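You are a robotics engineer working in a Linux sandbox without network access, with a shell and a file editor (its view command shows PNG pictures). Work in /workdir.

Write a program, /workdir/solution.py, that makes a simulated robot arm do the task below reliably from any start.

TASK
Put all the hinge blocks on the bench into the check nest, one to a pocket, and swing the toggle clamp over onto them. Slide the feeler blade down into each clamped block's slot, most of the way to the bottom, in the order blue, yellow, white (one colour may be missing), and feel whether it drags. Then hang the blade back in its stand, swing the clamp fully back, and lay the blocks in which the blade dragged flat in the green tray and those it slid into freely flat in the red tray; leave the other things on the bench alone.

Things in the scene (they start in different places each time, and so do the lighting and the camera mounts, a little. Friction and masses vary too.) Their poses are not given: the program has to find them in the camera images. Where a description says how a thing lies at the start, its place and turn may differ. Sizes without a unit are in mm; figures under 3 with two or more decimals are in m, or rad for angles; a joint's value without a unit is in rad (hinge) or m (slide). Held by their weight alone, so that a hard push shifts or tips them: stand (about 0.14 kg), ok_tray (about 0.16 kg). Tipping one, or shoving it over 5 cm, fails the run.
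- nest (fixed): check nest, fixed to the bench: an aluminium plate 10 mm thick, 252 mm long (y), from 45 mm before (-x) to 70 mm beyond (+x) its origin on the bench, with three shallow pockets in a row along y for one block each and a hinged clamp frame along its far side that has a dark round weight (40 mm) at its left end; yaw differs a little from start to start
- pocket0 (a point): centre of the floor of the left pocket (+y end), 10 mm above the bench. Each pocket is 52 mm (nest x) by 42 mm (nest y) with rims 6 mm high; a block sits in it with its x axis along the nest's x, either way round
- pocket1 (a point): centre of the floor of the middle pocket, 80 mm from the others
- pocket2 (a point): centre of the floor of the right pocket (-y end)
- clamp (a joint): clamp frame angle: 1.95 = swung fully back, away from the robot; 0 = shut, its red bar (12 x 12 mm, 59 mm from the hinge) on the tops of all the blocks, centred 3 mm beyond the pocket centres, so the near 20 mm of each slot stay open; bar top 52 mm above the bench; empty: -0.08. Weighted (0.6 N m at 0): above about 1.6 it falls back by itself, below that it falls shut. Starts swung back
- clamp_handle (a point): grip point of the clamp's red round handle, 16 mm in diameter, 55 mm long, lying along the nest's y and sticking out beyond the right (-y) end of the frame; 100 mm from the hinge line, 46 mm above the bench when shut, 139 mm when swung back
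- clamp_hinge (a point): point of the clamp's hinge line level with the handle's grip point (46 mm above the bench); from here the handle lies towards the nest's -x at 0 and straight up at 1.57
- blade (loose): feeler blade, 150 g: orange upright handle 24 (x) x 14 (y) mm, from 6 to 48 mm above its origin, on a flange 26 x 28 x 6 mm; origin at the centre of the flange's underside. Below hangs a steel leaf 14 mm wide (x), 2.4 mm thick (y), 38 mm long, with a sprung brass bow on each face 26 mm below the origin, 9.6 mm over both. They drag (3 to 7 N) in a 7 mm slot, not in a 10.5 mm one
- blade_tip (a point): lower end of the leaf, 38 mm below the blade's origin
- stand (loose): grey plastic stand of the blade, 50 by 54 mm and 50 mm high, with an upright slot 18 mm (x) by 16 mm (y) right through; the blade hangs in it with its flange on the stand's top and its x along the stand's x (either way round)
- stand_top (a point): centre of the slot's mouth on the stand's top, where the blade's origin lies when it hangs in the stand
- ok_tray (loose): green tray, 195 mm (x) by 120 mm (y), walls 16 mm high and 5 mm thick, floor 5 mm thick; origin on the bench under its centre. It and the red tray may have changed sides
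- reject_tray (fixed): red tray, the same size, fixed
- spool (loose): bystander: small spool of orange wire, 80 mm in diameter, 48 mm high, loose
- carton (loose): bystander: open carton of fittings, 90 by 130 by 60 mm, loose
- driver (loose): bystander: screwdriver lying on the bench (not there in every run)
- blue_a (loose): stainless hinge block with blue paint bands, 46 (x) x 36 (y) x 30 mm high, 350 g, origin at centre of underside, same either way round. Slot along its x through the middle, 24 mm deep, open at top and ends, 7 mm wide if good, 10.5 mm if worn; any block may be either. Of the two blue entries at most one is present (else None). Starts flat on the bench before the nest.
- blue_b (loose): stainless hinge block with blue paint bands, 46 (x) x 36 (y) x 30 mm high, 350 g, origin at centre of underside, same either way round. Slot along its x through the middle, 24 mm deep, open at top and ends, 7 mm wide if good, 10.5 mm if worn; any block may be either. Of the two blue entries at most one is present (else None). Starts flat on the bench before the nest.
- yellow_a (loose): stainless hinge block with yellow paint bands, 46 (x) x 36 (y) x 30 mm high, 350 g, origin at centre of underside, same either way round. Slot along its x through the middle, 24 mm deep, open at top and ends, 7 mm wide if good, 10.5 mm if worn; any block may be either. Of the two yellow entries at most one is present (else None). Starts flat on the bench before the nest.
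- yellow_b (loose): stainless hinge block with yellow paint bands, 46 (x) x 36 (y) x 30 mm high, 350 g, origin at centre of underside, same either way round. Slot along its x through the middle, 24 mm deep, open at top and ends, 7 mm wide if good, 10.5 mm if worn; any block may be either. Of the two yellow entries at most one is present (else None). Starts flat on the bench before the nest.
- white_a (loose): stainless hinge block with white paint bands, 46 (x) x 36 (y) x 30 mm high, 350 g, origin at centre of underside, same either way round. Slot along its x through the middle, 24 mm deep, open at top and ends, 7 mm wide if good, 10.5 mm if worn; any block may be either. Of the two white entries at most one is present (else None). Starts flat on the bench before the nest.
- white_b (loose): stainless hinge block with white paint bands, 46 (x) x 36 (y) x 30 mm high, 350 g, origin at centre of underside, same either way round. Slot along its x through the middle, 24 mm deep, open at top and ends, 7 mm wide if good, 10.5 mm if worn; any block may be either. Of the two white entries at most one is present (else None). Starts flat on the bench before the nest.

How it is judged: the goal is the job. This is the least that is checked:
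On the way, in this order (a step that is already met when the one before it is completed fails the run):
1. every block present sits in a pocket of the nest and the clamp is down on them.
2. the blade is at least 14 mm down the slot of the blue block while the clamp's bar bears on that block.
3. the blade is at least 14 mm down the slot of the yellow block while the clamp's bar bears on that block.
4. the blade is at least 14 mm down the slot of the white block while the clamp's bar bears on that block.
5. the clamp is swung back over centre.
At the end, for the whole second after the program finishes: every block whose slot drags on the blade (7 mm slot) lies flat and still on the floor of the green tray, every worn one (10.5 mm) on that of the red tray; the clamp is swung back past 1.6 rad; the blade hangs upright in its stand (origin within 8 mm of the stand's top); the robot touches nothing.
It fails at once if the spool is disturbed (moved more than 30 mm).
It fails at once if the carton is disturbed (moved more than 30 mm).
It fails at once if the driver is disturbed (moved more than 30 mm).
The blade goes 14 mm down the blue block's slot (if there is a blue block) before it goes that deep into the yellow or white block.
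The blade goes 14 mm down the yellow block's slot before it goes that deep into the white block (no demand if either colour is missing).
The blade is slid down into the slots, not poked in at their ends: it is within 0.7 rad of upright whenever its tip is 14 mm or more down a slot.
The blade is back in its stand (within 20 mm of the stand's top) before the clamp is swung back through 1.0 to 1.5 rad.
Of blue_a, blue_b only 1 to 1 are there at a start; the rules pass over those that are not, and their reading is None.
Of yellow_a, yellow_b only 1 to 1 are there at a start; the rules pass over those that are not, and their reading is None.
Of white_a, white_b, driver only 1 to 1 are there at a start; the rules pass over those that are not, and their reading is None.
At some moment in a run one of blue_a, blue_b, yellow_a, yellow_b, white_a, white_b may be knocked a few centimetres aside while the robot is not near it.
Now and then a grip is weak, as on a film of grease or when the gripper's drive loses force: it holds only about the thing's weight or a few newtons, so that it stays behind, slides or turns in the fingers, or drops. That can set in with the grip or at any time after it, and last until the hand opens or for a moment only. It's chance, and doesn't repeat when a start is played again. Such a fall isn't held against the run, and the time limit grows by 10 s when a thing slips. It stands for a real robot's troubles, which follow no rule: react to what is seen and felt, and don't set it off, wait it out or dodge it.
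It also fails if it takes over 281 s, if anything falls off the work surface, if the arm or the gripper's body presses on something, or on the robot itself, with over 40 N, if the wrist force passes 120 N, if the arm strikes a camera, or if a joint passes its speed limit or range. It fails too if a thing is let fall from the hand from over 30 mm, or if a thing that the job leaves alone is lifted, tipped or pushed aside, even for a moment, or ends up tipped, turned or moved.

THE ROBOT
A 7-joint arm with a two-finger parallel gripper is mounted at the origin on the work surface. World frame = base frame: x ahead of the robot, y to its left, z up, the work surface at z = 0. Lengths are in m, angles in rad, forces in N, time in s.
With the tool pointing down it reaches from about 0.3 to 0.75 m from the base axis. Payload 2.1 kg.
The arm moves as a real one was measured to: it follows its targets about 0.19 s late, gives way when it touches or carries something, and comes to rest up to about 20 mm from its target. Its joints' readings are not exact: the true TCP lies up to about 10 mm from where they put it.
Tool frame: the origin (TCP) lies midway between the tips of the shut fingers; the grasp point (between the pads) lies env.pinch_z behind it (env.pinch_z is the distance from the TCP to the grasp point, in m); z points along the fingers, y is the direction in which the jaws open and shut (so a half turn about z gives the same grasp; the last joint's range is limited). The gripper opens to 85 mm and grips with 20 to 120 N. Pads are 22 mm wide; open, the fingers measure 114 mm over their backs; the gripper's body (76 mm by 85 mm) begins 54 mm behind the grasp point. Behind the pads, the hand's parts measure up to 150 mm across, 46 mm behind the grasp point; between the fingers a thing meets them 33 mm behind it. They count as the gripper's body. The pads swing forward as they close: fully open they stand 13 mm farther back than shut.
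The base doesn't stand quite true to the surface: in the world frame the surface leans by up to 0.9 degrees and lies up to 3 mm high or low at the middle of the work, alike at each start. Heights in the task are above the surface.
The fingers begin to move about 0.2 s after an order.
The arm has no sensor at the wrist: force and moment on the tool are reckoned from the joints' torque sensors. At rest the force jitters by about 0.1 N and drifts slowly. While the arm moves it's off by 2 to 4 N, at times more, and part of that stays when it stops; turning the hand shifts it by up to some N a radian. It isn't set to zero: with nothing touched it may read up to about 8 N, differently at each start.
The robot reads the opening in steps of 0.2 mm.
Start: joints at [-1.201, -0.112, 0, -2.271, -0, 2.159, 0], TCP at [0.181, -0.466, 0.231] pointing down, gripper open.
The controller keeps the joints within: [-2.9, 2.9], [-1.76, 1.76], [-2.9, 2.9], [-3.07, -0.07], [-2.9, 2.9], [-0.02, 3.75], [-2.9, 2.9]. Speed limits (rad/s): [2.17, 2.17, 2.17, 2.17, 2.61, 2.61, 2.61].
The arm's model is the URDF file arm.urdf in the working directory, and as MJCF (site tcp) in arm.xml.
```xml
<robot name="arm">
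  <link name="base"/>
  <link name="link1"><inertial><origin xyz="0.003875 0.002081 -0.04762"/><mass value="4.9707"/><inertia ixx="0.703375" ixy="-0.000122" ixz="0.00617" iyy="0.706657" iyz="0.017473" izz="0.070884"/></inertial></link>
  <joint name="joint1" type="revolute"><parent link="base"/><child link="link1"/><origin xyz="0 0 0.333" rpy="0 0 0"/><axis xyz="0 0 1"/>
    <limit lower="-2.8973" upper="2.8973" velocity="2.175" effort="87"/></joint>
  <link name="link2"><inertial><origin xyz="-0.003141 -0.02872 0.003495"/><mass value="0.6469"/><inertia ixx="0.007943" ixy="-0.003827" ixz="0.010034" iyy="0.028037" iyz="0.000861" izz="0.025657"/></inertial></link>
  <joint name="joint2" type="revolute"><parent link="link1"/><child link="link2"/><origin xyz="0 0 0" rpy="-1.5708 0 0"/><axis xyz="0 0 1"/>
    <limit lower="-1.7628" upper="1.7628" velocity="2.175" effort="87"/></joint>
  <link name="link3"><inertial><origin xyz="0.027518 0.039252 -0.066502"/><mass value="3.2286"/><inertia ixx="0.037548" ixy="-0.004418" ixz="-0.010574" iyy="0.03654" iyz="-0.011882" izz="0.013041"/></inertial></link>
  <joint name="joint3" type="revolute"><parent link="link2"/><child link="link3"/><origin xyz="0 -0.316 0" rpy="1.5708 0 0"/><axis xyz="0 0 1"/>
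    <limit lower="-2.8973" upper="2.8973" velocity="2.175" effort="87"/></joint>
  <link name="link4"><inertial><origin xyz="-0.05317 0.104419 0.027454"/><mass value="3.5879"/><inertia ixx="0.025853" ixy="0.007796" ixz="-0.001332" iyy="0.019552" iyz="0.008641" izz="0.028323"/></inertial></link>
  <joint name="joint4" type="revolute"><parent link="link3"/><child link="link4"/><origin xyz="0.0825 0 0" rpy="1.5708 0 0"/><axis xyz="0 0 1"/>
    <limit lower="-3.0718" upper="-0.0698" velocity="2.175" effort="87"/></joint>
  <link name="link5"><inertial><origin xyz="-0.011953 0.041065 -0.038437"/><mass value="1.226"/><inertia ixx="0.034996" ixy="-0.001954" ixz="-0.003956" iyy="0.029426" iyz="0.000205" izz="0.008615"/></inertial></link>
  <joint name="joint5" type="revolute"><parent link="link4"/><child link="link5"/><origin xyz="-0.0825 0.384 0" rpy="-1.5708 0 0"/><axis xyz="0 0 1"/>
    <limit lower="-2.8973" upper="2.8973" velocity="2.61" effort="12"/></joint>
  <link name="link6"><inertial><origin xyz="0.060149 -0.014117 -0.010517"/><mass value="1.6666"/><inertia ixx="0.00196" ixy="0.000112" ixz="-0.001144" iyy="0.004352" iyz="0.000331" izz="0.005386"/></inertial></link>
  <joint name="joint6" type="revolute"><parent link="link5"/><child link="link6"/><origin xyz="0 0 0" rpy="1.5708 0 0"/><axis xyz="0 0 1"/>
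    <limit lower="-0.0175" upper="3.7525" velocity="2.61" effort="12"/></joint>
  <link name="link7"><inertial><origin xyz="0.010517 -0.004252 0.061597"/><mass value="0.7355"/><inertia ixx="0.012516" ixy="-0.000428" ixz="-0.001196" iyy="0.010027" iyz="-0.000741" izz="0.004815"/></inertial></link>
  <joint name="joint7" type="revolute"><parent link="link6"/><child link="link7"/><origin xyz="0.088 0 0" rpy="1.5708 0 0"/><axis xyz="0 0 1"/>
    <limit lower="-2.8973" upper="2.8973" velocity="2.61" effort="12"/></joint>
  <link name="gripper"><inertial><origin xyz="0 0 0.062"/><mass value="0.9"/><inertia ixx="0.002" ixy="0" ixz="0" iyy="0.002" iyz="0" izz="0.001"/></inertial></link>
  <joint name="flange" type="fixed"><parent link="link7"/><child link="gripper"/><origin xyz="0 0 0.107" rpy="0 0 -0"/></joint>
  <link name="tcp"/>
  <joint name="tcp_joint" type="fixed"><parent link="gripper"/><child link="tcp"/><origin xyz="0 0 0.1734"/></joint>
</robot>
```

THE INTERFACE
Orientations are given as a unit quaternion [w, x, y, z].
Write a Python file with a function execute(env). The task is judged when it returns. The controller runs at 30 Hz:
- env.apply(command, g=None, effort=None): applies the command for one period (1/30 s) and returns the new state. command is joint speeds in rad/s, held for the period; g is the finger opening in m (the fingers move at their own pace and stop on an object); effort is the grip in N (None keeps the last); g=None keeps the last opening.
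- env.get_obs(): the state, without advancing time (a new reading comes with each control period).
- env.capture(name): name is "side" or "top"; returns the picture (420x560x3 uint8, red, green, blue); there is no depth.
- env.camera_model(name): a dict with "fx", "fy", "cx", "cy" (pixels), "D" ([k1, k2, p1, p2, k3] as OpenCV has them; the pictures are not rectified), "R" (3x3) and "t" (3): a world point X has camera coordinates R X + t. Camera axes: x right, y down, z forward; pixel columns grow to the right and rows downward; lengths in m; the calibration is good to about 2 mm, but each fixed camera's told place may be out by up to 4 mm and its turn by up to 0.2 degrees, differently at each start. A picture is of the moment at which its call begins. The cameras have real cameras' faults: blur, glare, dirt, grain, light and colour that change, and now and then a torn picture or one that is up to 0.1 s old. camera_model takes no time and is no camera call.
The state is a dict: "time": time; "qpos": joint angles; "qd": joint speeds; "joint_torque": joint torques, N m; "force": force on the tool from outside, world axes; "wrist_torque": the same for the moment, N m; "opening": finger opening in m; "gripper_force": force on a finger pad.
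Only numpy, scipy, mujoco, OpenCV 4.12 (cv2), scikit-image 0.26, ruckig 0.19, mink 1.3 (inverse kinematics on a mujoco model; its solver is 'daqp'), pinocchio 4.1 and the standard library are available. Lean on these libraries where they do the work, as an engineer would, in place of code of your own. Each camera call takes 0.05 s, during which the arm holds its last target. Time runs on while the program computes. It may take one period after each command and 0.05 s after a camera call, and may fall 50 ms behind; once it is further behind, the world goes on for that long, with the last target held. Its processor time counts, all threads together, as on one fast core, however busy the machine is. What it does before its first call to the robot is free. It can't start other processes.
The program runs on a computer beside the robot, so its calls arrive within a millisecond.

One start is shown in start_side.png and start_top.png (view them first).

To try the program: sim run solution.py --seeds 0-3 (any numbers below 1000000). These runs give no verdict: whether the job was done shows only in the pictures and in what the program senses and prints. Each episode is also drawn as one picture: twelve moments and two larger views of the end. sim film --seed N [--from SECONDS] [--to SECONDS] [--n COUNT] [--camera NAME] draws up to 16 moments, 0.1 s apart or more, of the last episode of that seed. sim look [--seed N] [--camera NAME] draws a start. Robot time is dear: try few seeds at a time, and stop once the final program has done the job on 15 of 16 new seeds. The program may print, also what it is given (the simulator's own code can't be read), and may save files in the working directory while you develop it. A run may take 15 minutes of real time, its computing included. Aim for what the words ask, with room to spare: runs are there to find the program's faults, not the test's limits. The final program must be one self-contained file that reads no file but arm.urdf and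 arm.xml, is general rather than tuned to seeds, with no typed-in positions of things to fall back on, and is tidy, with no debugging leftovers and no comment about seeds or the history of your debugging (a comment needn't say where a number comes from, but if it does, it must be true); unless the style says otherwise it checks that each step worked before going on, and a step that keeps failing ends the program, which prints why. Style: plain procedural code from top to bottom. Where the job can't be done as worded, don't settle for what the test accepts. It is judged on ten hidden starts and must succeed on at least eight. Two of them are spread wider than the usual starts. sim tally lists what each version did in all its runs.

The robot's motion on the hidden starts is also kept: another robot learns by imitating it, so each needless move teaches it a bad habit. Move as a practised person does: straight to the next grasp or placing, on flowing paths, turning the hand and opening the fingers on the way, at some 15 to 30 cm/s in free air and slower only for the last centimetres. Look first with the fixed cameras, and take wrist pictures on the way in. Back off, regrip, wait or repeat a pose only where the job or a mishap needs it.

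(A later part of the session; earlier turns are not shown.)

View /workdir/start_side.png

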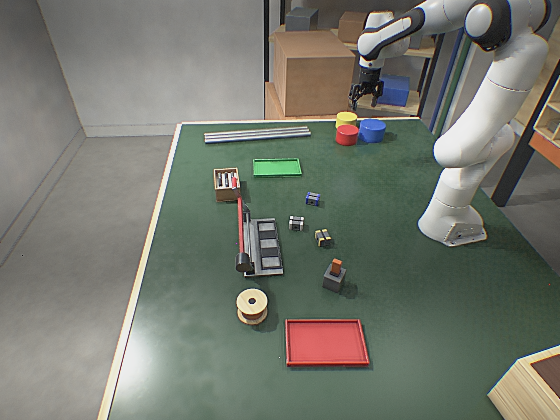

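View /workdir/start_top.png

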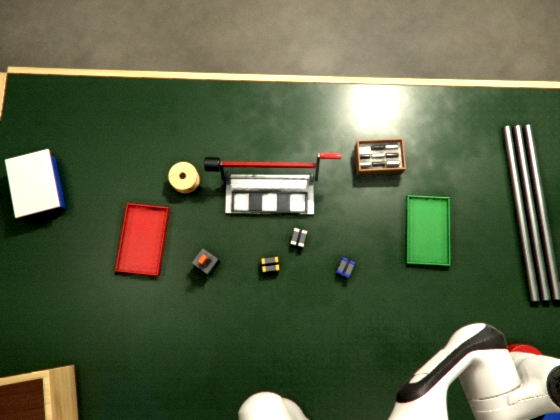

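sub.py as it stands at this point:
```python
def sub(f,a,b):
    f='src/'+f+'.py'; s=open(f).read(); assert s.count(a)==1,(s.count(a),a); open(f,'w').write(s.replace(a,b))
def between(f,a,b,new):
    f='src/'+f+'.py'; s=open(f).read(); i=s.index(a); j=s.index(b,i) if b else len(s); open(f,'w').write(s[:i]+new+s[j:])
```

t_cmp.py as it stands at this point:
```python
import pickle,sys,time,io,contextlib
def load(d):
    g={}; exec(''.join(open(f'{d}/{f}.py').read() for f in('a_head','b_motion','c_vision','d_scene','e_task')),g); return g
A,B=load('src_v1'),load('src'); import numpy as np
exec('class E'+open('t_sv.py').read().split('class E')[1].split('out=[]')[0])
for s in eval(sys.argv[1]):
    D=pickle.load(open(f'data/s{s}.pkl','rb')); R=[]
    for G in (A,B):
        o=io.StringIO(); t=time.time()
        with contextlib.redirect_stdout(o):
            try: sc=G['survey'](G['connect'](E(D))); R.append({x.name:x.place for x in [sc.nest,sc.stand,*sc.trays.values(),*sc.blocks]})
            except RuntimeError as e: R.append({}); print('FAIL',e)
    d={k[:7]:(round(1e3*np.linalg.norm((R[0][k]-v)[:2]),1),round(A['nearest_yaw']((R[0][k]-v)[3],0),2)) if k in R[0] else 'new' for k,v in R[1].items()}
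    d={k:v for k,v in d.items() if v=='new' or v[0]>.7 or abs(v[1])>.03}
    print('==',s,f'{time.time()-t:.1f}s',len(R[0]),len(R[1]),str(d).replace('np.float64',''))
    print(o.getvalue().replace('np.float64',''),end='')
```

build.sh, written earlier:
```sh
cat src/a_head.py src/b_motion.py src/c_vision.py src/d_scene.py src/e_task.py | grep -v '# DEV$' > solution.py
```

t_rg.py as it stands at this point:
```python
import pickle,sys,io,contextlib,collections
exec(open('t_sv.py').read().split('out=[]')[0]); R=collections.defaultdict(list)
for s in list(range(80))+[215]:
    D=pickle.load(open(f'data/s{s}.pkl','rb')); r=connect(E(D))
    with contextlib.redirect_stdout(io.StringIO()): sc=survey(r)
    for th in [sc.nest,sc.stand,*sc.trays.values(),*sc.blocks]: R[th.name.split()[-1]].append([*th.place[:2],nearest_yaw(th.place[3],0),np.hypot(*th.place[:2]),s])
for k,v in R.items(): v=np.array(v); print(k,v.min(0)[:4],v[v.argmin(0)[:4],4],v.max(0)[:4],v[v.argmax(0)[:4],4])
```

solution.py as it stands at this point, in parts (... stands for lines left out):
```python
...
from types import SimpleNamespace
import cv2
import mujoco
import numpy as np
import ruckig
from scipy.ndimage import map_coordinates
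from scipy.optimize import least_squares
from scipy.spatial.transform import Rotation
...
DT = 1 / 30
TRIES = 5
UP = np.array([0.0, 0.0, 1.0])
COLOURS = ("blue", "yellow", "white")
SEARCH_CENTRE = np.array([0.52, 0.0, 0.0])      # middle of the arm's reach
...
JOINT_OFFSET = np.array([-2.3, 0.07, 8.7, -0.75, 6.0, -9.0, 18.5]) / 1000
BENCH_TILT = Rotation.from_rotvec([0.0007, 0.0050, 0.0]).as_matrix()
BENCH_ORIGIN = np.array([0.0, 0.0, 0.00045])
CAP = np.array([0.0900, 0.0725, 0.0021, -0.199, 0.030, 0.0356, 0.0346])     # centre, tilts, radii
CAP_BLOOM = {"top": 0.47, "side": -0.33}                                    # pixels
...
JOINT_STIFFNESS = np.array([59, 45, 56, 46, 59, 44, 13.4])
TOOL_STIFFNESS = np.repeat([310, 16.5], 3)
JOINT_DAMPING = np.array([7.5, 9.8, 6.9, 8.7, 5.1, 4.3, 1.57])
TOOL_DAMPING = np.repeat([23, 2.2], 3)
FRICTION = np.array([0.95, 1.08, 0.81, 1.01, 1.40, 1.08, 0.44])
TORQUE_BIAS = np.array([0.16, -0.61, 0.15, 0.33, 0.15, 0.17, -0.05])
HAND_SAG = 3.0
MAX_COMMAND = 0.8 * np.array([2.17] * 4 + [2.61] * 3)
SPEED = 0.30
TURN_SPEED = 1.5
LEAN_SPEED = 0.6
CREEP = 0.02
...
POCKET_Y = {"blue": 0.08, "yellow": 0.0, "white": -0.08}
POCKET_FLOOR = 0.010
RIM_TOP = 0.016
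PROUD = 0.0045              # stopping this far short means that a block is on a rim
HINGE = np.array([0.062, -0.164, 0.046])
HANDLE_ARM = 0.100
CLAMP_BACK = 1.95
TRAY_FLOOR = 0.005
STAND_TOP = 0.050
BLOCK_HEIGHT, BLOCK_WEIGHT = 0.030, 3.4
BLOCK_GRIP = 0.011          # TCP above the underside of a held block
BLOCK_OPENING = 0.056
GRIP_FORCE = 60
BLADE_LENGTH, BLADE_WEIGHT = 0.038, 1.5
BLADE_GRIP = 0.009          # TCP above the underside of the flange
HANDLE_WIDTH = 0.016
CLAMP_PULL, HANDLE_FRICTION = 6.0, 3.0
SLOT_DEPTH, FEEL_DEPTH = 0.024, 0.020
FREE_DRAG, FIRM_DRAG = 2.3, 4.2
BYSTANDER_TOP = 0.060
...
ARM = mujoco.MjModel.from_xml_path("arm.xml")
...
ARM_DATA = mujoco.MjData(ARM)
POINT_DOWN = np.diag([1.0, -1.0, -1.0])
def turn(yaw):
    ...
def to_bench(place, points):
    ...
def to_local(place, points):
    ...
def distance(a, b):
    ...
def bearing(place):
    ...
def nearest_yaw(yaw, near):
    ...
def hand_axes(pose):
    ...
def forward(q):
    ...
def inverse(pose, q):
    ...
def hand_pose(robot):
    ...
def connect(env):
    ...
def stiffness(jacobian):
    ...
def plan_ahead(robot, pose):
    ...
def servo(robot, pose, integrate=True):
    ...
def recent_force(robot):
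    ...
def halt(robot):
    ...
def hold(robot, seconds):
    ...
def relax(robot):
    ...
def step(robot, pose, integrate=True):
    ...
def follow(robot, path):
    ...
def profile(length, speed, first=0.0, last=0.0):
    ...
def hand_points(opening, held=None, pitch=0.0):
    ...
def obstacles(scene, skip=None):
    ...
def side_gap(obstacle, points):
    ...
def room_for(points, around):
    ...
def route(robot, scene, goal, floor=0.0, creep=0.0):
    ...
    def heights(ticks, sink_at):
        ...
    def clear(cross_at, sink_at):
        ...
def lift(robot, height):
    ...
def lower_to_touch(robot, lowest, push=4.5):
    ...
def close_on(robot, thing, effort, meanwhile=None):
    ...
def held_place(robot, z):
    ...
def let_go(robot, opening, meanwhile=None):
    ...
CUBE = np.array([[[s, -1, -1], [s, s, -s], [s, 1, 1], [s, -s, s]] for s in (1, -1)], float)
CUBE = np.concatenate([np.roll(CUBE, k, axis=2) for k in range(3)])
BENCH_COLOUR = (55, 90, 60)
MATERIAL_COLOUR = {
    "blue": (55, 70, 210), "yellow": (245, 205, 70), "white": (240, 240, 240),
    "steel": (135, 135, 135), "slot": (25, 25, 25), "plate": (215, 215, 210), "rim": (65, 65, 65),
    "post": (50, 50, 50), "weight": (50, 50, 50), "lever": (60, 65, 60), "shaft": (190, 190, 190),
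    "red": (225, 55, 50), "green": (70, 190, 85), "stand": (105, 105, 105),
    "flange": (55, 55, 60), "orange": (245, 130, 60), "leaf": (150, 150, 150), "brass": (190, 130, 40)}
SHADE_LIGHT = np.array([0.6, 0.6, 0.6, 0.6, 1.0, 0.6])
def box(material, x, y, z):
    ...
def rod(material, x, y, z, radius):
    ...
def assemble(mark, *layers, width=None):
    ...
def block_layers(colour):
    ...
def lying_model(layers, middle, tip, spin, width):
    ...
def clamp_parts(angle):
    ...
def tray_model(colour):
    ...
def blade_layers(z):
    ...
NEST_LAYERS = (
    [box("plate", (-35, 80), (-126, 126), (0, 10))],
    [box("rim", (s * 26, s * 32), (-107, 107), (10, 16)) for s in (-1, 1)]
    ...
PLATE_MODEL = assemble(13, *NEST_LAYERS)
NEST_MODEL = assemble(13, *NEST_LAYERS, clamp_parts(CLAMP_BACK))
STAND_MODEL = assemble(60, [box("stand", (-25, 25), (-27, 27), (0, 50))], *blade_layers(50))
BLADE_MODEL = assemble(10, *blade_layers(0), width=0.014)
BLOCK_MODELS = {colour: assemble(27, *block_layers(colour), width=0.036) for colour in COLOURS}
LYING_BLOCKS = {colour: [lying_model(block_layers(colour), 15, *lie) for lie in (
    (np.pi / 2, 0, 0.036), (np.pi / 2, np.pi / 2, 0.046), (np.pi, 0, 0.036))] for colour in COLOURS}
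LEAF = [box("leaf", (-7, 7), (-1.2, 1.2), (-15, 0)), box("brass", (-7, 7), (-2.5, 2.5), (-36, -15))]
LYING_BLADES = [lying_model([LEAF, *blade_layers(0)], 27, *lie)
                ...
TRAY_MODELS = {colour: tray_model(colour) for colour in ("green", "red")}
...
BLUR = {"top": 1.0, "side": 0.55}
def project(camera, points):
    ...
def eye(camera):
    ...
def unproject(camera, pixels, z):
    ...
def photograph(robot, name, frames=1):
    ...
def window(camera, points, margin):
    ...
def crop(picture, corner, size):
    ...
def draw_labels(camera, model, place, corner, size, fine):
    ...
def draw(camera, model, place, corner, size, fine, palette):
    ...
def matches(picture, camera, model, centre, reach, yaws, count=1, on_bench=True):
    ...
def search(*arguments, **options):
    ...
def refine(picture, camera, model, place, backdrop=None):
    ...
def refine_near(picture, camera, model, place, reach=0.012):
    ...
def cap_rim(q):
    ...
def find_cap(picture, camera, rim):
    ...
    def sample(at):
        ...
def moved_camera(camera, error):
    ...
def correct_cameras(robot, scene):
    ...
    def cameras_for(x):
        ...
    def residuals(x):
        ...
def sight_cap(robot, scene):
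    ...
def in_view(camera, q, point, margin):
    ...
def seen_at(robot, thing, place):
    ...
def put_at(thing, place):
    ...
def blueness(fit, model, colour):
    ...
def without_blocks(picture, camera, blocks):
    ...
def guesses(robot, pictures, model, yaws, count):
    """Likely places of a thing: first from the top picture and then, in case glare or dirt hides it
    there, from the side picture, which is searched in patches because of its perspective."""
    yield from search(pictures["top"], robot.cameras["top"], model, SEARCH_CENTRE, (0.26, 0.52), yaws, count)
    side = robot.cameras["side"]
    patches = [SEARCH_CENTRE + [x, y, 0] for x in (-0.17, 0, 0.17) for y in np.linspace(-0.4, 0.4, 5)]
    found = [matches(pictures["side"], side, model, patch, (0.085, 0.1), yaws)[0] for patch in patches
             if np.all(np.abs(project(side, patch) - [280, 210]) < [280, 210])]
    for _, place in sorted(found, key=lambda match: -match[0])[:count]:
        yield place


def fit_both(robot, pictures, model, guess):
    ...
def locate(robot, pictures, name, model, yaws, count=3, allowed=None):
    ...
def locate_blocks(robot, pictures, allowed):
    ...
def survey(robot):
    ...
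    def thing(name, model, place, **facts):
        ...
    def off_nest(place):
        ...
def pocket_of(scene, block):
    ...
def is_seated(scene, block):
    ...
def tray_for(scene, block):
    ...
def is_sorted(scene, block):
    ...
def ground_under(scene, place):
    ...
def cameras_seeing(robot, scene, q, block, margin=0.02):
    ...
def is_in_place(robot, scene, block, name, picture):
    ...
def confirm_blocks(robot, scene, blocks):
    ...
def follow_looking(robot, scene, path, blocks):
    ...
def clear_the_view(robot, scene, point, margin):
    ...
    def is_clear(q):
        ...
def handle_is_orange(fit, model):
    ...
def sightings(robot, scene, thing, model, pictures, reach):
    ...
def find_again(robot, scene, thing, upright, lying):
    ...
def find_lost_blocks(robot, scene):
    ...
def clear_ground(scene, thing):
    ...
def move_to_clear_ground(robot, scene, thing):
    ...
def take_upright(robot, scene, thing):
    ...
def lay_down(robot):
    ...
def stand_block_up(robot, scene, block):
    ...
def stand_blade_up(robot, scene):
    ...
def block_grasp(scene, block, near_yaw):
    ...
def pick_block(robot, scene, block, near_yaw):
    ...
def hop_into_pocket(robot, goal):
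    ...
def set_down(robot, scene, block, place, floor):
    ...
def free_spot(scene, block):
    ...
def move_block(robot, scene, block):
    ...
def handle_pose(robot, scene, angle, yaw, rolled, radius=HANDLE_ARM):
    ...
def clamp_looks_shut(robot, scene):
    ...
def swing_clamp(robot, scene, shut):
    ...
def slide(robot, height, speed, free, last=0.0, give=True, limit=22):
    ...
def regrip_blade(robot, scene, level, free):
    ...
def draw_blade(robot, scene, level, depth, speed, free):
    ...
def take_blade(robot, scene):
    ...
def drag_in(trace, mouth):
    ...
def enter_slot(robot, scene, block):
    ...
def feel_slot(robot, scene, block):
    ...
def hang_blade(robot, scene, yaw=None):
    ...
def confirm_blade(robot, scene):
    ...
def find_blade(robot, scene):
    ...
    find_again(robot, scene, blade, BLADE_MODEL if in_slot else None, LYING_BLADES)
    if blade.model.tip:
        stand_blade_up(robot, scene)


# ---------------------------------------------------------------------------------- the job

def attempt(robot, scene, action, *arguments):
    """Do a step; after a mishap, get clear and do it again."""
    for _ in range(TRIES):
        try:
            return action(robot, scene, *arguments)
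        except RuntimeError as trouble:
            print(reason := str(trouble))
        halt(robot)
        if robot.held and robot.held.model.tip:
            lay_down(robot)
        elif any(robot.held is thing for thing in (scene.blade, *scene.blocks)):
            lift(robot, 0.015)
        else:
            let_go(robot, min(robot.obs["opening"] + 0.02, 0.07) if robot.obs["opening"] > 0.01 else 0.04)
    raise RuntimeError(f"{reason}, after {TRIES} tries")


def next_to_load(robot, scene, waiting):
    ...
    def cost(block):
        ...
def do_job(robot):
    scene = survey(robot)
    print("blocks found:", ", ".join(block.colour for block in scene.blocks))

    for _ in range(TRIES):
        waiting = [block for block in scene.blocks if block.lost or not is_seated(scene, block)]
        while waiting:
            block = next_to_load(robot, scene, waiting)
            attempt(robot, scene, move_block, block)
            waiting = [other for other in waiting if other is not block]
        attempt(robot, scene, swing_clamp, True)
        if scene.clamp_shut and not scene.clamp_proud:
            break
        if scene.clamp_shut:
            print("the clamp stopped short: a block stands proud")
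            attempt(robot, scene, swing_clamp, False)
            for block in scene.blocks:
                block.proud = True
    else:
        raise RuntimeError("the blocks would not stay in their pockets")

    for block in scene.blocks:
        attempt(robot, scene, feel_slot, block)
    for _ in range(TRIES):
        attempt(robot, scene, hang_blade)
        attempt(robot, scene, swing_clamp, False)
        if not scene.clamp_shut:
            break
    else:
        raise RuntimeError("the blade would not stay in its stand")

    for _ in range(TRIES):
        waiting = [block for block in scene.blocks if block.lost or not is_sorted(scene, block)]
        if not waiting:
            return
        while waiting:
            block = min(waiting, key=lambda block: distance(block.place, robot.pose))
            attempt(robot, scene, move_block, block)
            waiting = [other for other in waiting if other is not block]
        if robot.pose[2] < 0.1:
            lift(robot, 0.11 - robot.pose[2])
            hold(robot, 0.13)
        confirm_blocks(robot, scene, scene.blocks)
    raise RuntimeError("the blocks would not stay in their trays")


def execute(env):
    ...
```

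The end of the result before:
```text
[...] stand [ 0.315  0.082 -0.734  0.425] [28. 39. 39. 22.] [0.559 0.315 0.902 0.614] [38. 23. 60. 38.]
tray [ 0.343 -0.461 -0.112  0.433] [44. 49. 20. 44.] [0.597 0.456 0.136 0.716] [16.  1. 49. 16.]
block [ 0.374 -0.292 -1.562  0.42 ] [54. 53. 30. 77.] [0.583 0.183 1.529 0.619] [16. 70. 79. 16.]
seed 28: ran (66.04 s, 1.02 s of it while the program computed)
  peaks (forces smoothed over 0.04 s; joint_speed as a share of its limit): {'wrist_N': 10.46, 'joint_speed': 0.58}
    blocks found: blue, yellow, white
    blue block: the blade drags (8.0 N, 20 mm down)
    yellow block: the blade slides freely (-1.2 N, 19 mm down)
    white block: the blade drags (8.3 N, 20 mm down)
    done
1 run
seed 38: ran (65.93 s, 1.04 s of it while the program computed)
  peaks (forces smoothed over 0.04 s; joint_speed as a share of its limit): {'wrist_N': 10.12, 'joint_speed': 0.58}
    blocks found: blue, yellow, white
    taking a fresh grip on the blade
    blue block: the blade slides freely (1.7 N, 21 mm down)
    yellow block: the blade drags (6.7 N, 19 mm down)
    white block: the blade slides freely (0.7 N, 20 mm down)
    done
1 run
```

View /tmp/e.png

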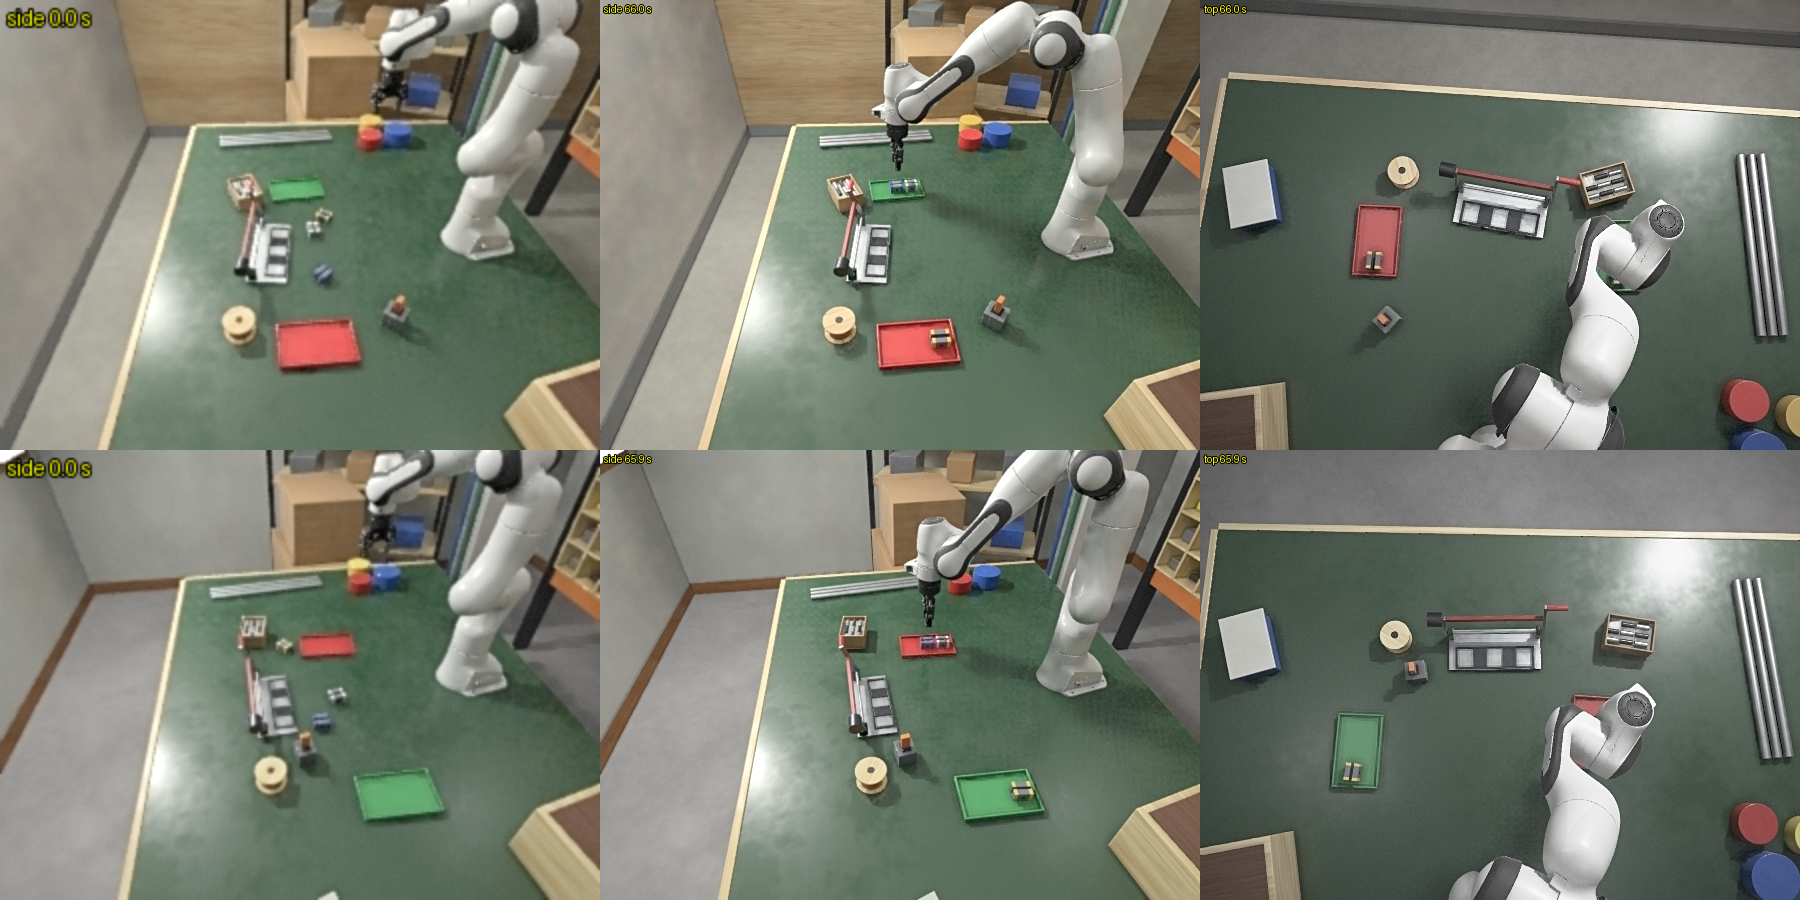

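```bash
cd /workdir; export OMP_NUM_THREADS=1; python3 - <<'E'
from sub import *
sub('d_scene','(0.26, 0.52), yaws','(0.26, 0.56), yaws')
E
python3 t_cmp.py "list(range(80))+[215]" > /tmp/c.txt; grep '==\|FAIL' /tmp/c.txt | grep -v '\([67]\) \1 {}' | cut -c1-90; bash build.sh; awk 'length>120{print NR": "$0}' solution.py; grep -n -i 'seed\|DEV\|debug' solution.py; sed -n '/- the scene$/,/- looking again$/p' solution.py; sed -n '/^def enter_slot/,/^def hang_blade/p' solution.py
```

```text
== 26 2.2s 6 6 {'green t': ((0.8), (0.0))}
== 29 1.4s 7 7 {'green t': ((2.0), (-0.04))}
== 30 1.5s 7 7 {'green t': ((1.8), (0.02))}
== 32 2.4s 0 7 {'nest': 'new', 'stand': 'new', 'green t': 'new', 'red tra': 'new', 'blue b
== 39 1.9s 6 7 {'blue bl': 'new'}
== 43 2.3s 6 6 {'red tra': ((2.8), (0.0))}
== 46 2.2s 7 7 {'green t': ((2.2), (0.1))}
== 49 2.4s 6 6 {'green t': ((5.9), (-0.03))}
== 51 1.5s 7 7 {'green t': ((1.3), (0.01))}
== 52 1.5s 7 7 {'stand': ((4.6), (0.02)), 'green t': ((0.9), (0.0)), 'white b': ((0.8), (-
== 53 2.7s 0 6 {'nest': 'new', 'stand': 'new', 'green t': 'new', 'red tra': 'new', 'blue b
== 56 2.6s 0 7 {'nest': 'new', 'stand': 'new', 'green t': 'new', 'red tra': 'new', 'blue b
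== 57 1.6s 7 7 {'green t': ((1.1), (-0.02))}
== 60 1.6s 7 7 {'green t': ((1.0), (0.02))}
== 62 1.4s 7 7 {'green t': ((4.7), (0.0))}
== 65 1.6s 7 7 {'green t': ((1.7), (0.03))}
== 66 2.3s 7 7 {'green t': ((9.4), (0.07))}
== 78 2.0s 7 7 {'green t': ((832.1), (-0.02))}
== 215 2.3s 0 7 {'nest': 'new', 'stand': 'new', 'green t': 'new', 'red tra': 'new', 'blue 
# ---------------------------------------------------------------------------------- the scene

def seen_at(robot, thing, place):
    """Note a place found in the top picture, so that it follows later corrections of that camera."""
    thing.place = place
    thing.pixel = project(robot.cameras["top"], place[:3] + thing.model.mark)
    return thing


def put_at(thing, place):
    """Note a place known from the hand's own pose."""
    thing.place, thing.pixel, thing.drift = np.array(place), None, np.zeros(3)


def blueness(fit, model, colour):
    """How much bluer (or yellower, below zero) a block's paint is than its steel."""
    paint, steel = (fit.colours[5 + 6 * model.materials.index(name)].clip(1) for name in (colour, "steel"))
    return (paint[2] - paint[0]) / (paint[2] + paint[0]) - (steel[2] - steel[0]) / (steel[2] + steel[0])


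def without_blocks(picture, camera, blocks):
    mask = np.zeros(picture.shape[:2], np.uint8)
    for block in blocks:
        corners = np.rint(project(camera, to_bench(block.place, block.model.quads))).astype(np.int32)
        cv2.fillConvexPoly(mask, cv2.convexHull(corners.reshape(-1, 2)), 1)
    mask = cv2.dilate(mask, np.ones((9, 9), np.uint8))
    return cv2.inpaint(picture.astype(np.uint8), mask, 2, cv2.INPAINT_TELEA).astype(np.float32)


def guesses(robot, pictures, model, yaws, count):
    """Likely places of a thing: first from the top picture and then, in case glare or dirt hides it
    there, from the side picture, which is searched in patches because of its perspective."""
    yield from search(pictures["top"], robot.cameras["top"], model, SEARCH_CENTRE, (0.26, 0.56), yaws, count)
    side = robot.cameras["side"]
    patches = [SEARCH_CENTRE + [x, y, 0] for x in (-0.17, 0, 0.17) for y in np.linspace(-0.4, 0.4, 5)]
    found = [matches(pictures["side"], side, model, patch, (0.085, 0.1), yaws)[0] for patch in patches
             if np.all(np.abs(project(side, patch) - [280, 210]) < [280, 210])]
    for _, place in sorted(found, key=lambda match: -match[0])[:count]:
        yield place


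def fit_both(robot, pictures, model, guess):
    """A model's fits near a guess in the top and side pictures, and their joint quality, at most 4."""
    top = refine_near(pictures["top"], robot.cameras["top"], model, guess)
    side = refine_near(pictures["side"], robot.cameras["side"], model, top.place)
    quality = sum(max(fit.explained, 0) + max(fit.likeness, 0) for fit in (top, side))
    return SimpleNamespace(model=model, top=top, side=side, quality=quality)


def locate(robot, pictures, name, model, yaws, count=3, allowed=None):
    """The best fits of a thing of which there is one."""
    tried = []
    for guess in guesses(robot, pictures, model, yaws, count):
        if allowed is None or allowed(guess):
            tried.append(fit_both(robot, pictures, model, guess))
            if tried[-1].quality > 3.05:
                break
    best = max(tried, key=lambda fits: fits.quality, default=None)
    if best is None or best.quality < 2.3:
        raise RuntimeError(f"the {name} was not found")
    return best


def locate_blocks(robot, pictures, allowed):
    """The fits of the two or three blocks, by colour. The white model finds yellow blocks too; the
    guesses from the top picture are used up before those from the side."""
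    yaws, found = np.arange(12) * np.pi / 12, []
    sources = {colour: guesses(robot, pictures, BLOCK_MODELS[colour], yaws, count)
               for colour, count in (("blue", 1), ("white", 7))}
    for colour in ["blue"] + ["white"] * 7 + ["blue"] + ["white"] * 5:
        guess = next(sources[colour])
        if not allowed(guess) or any(distance(guess, fits.top.place) < 0.03 for _, fits in found):
            continue
        fits = fit_both(robot, pictures, BLOCK_MODELS[colour], guess)
        top, side = fits.top, fits.side
        agreed = fits.quality > 2.9 and distance(top.place, side.place) < 0.016
        if agreed or (top.explained > 0.85 and top.likeness > 0.75):
            found.append((sum(blueness(fit, fits.model, colour) for fit in (top, side)), fits))
        if len(found) == 3:
            break
    if len(found) < 2:
        raise RuntimeError("fewer than two blocks were found")
    found.sort(key=lambda one: one[0])
    if len(found) == 3:
        colours = ("yellow", "white", "blue")
    elif found[1][0] < 0.15:
        colours = ("yellow", "white")
    else:
        colours = ("yellow" if found[0][0] < -0.13 else "white", "blue")
    return {colour: fits for colour, (_, fits) in zip(colours, found)}


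def survey(robot):
    """Find the nest, the trays, the stand and the blocks in both cameras."""
    top, side = robot.cameras["top"], robot.cameras["side"]
    pictures = {name: photograph(robot, name, 3) for name in robot.cameras}

    def thing(name, model, place, **facts):
        return seen_at(robot, SimpleNamespace(name=name, model=model, lost=False, **facts), place)

    plate = locate(robot, pictures, "nest", PLATE_MODEL, np.linspace(-0.54, 0.54, 13))
    nest = thing("nest", NEST_MODEL, refine(pictures["top"], top, NEST_MODEL, plate.top.place).place)
    trays = {}
    for colour, model in TRAY_MODELS.items():
        fits = locate(robot, pictures, f"{colour} tray", model, np.linspace(-0.6, 0.6, 7))
        trays[colour] = thing(f"{colour} tray", model, fits.top.place)

    def off_nest(place):
        return side_gap((nest.place, (-0.035, 0.15), (-0.126, 0.126), 0), place[:3]) > 0.01

    holder = locate(robot, pictures, "stand", STAND_MODEL, np.arange(12) * np.pi / 12, 5, off_nest)
    crosswise = fit_both(robot, pictures, STAND_MODEL, holder.top.place + [0, 0, 0, np.pi / 2])
    holder = max(holder, crosswise, key=lambda fits: fits.quality)
    stand = thing("stand", STAND_MODEL, holder.top.place)
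    blade = thing("blade", BLADE_MODEL, stand.place + [0, 0, STAND_TOP, 0],
                  length=0.016, below=BLADE_LENGTH, weight=BLADE_WEIGHT)

    by_colour = locate_blocks(robot, pictures, lambda place: off_nest(place) and distance(place, stand.place) > 0.03)
    blocks = [thing(f"{colour} block", BLOCK_MODELS[colour], by_colour[colour].top.place, colour=colour,
                    length=0.046, below=0.0, weight=BLOCK_WEIGHT, drags=None, proud=False)
              for colour in COLOURS if colour in by_colour]

    for fits, y in [(plate, -0.08), (plate, 0.08), (holder, 0)] + [(fits, 0) for fits in by_colour.values()]:
        if fits.side.explained > 0.78:
            a, b = (to_bench(fit.place, fits.model.mark + [0, y, 0]) for fit in (fits.top, fits.side))
            robot.tie_points.append((project(top, a), project(side, b), a[2]))
    if not robot.tie_points:
        raise RuntimeError("the side camera shows none of the things")

    backdrops = {name: without_blocks(pictures[name], camera, blocks) for name, camera in robot.cameras.items()}
    scene = SimpleNamespace(nest=nest, trays=trays, stand=stand, blade=blade, blocks=blocks, backdrops=backdrops,
                            clamp_shut=False, clamp_unsure=False, clamp_proud=False)
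    correct_cameras(robot, scene)
    return scene


# ---------------------------------------------------------------------------------- looking again
def enter_slot(robot, scene, block):
    """Put the blade's tip into the part of the slot that the clamp's bar leaves open. A block may lie
    to one side of its pocket, so a tip that lands on it is tried to either side. Returns the hand's
    pose with the tip at the slot's mouth, and the trace of the way down."""
    blade = scene.blade
    place = np.r_[block.place[:3], nearest_yaw(block.place[3], scene.nest.place[3])]
    along = -0.014 - to_local(scene.nest.place, place[:3])[0] / 2
    likely = 0.7 * block.drift @ turn(place[3])[:, 1]
    for aside in sorted((0, 0.0032, -0.0032, 0.0055, -0.0055), key=lambda aside: abs(aside - likely)):
        mouth = np.r_[to_bench(place, [along + blade.shift, aside, BLOCK_HEIGHT + BLADE_LENGTH + blade.hang]),
                      place[3]]
        follow(robot, route(robot, scene, mouth + [0, 0, 0.008, 0], creep=CREEP))
        through, trace = slide(robot, mouth[2] - 0.008, CREEP, recent_force(robot)[2], CREEP, give=False, limit=8)
        if through or robot.pose[2] < mouth[2] - 0.003:
            return mouth, trace
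        print(f"the blade's tip landed on the {block.name}")
        lift(robot, 0.006)
        if robot.weak:
            break
    hang_blade(robot, scene)
    raise RuntimeError(f"the blade did not enter the slot of the {block.name}")


def feel_slot(robot, scene, block):
    """Slide the blade down a block's slot and out again. A stroke that rubbed on one side or felt
    doubtful is repeated down the line that the blade took."""
    resting = block.place[2] + BLOCK_HEIGHT - SLOT_DEPTH + BLADE_LENGTH
    for _ in range(3):
        if not robot.held:
            take_blade(robot, scene)
        mouth, down = enter_slot(robot, scene, block)
        free = np.median(down[:, 1])
        through, deeper = slide(robot, mouth[2] - FEEL_DEPTH, CREEP, free)
        bottom = hand_pose(robot)[:3]
        across = turn(mouth[3])[:, 1]
        put_at(block, block.place + np.r_[across, 0] * (across @ (bottom - block.place[:3])))
        if robot.weak or not through:
            regrip_blade(robot, scene, resting, free)
        draw_blade(robot, scene, resting, SLOT_DEPTH + 0.002, 0.05, free)

        reached, swerved = mouth[2] - bottom[2], abs(across @ (bottom - mouth[:3]))
        drag = drag_in(np.vstack([down, deeper]), mouth[2])
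        if not through or reached < 0.017 or np.isnan(drag):
            raise RuntimeError(f"the blade's stroke in the {block.name} was cut short")
        if abs(drag) < FREE_DRAG or (drag > FIRM_DRAG and swerved < 0.002):
            break
    block.drags = drag > (FREE_DRAG + FIRM_DRAG) / 2
    verdict = "drags" if block.drags else "slides freely"
    print(f"{block.name}: the blade {verdict} ({drag:.1f} N, {reached * 1000:.0f} mm down)")


def hang_blade(robot, scene, yaw=None):
```

```bash
cd /workdir; export OMP_NUM_THREADS=1; python3 - <<'E'
from sub import *
import re
sub('e_task','''        if robot.weak or not through:
            regrip_blade(robot, scene, resting, free)
''','''        slipped = robot.weak
        if slipped or not through:
            regrip_blade(robot, scene, resting, free)
''')
sub('e_task','if abs(drag) < FREE_DRAG or (drag > FIRM_DRAG and swerved < 0.002):','if not slipped and (abs(drag) < FREE_DRAG or (drag > FIRM_DRAG and swerved < 0.002)):')
sub('e_task','''A stroke that rubbed on one side or felt
    doubtful is repeated down the line that the blade took."""''','''A stroke that rubbed on one side, felt
    doubtful or was made with a weak grip is repeated down the line that the blade took."""''')
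sub('e_task','def attempt(robot, scene, action, *arguments):','def attempt(robot, action, *arguments):')
sub('e_task','return action(robot, scene, *arguments)','return action(robot, *arguments)')
sub('e_task','elif any(robot.held is thing for thing in (scene.blade, *scene.blocks)):','elif robot.held and robot.held.name != "clamp handle":')
sub('e_task','scene = survey(robot)','scene = attempt(robot, survey)')
s=open('src/e_task.py').read(); s=re.sub(r'attempt\(robot, scene, (\w+)',r'attempt(robot, \1, scene',s); open('src/e_task.py','w').write(s)
E
bash build.sh; sed -n '/- the job$/,$p' solution.py; sim run solution.py --seeds 300-303 | grep -v 'printed:\|drawn'
```

```text
# ---------------------------------------------------------------------------------- the job

def attempt(robot, action, *arguments):
    """Do a step; after a mishap, get clear and do it again."""
    for _ in range(TRIES):
        try:
            return action(robot, *arguments)
        except RuntimeError as trouble:
            print(reason := str(trouble))
        halt(robot)
        if robot.held and robot.held.model.tip:
            lay_down(robot)
        elif robot.held and robot.held.name != "clamp handle":
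            lift(robot, 0.015)
        else:
            let_go(robot, min(robot.obs["opening"] + 0.02, 0.07) if robot.obs["opening"] > 0.01 else 0.04)
    raise RuntimeError(f"{reason}, after {TRIES} tries")


def next_to_load(robot, scene, waiting):
    """The nearest of the blocks that the fingers can get round."""
    def cost(block):
        gap = block_grasp(scene, block, scene.nest.place[3])[2]
        return distance(block.place, robot.pose) + 200 * max(0, 0.006 - gap)
    return min(waiting, key=cost)


def do_job(robot):
    scene = attempt(robot, survey)
    print("blocks found:", ", ".join(block.colour for block in scene.blocks))

    for _ in range(TRIES):
        waiting = [block for block in scene.blocks if block.lost or not is_seated(scene, block)]
        while waiting:
            block = next_to_load(robot, scene, waiting)
            attempt(robot, move_block, scene, block)
            waiting = [other for other in waiting if other is not block]
        attempt(robot, swing_clamp, scene, True)
        if scene.clamp_shut and not scene.clamp_proud:
            break
        if scene.clamp_shut:
            print("the clamp stopped short: a block stands proud")
            attempt(robot, swing_clamp, scene, False)
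            for block in scene.blocks:
                block.proud = True
    else:
        raise RuntimeError("the blocks would not stay in their pockets")

    for block in scene.blocks:
        attempt(robot, feel_slot, scene, block)
    for _ in range(TRIES):
        attempt(robot, hang_blade, scene)
        attempt(robot, swing_clamp, scene, False)
        if not scene.clamp_shut:
            break
    else:
        raise RuntimeError("the blade would not stay in its stand")

    for _ in range(TRIES):
        waiting = [block for block in scene.blocks if block.lost or not is_sorted(scene, block)]
        if not waiting:
            return
        while waiting:
            block = min(waiting, key=lambda block: distance(block.place, robot.pose))
            attempt(robot, move_block, scene, block)
            waiting = [other for other in waiting if other is not block]
        if robot.pose[2] < 0.1:
            lift(robot, 0.11 - robot.pose[2])
            hold(robot, 0.13)
        confirm_blocks(robot, scene, scene.blocks)
    raise RuntimeError("the blocks would not stay in their trays")


def execute(env):
    robot = connect(env)
    try:
        do_job(robot)
        print("done")
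    except RuntimeError as trouble:
        print(f"stopped: {trouble}")
seed 300: ran (79.68 s, 1.44 s of it while the program computed)
  peaks (forces smoothed over 0.04 s; joint_speed as a share of its limit): {'wrist_N': 11.05, 'joint_speed': 0.61}
    blocks found: blue, yellow, white
    the yellow block was found again
    the yellow block was found again
    blue block: the blade drags (6.5 N, 19 mm down)
    yellow block: the blade drags (9.9 N, 19 mm down)
    white block: the blade slides freely (-1.2 N, 19 mm down)
    done
seed 301: ran (69.31 s, 1.29 s of it while the program computed)
  peaks (forces smoothed over 0.04 s; joint_speed as a share of its limit): {'wrist_N': 11.65, 'joint_speed': 0.6}
    blocks found: blue, yellow, white
    the white block was found again
    blue block: the blade slides freely (0.8 N, 20 mm down)
    yellow block: the blade drags (7.8 N, 19 mm down)
    white block: the blade drags (7.8 N, 19 mm down)
    the grip on the white block was weak
    done
seed 302: ran (66.54 s, 1.12 s of it while the program computed)
  peaks (forces smoothed over 0.04 s; joint_speed as a share of its limit): {'wrist_N': 10.17, 'joint_speed': 0.61}
    blocks found: blue, yellow, white
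    blue block: the blade slides freely (0.1 N, 20 mm down)
    yellow block: the blade drags (8.0 N, 19 mm down)
    white block: the blade drags (6.9 N, 20 mm down)
    done
seed 303: ran (51.43 s, 1.69 s of it while the program computed)
  peaks (forces smoothed over 0.04 s; joint_speed as a share of its limit): {'wrist_N': 11.96, 'joint_speed': 0.59}
    blocks found: blue, yellow
    blue block: the blade drags (6.9 N, 19 mm down)
    yellow block: the blade slides freely (-0.4 N, 20 mm down)
    done
4 run
```

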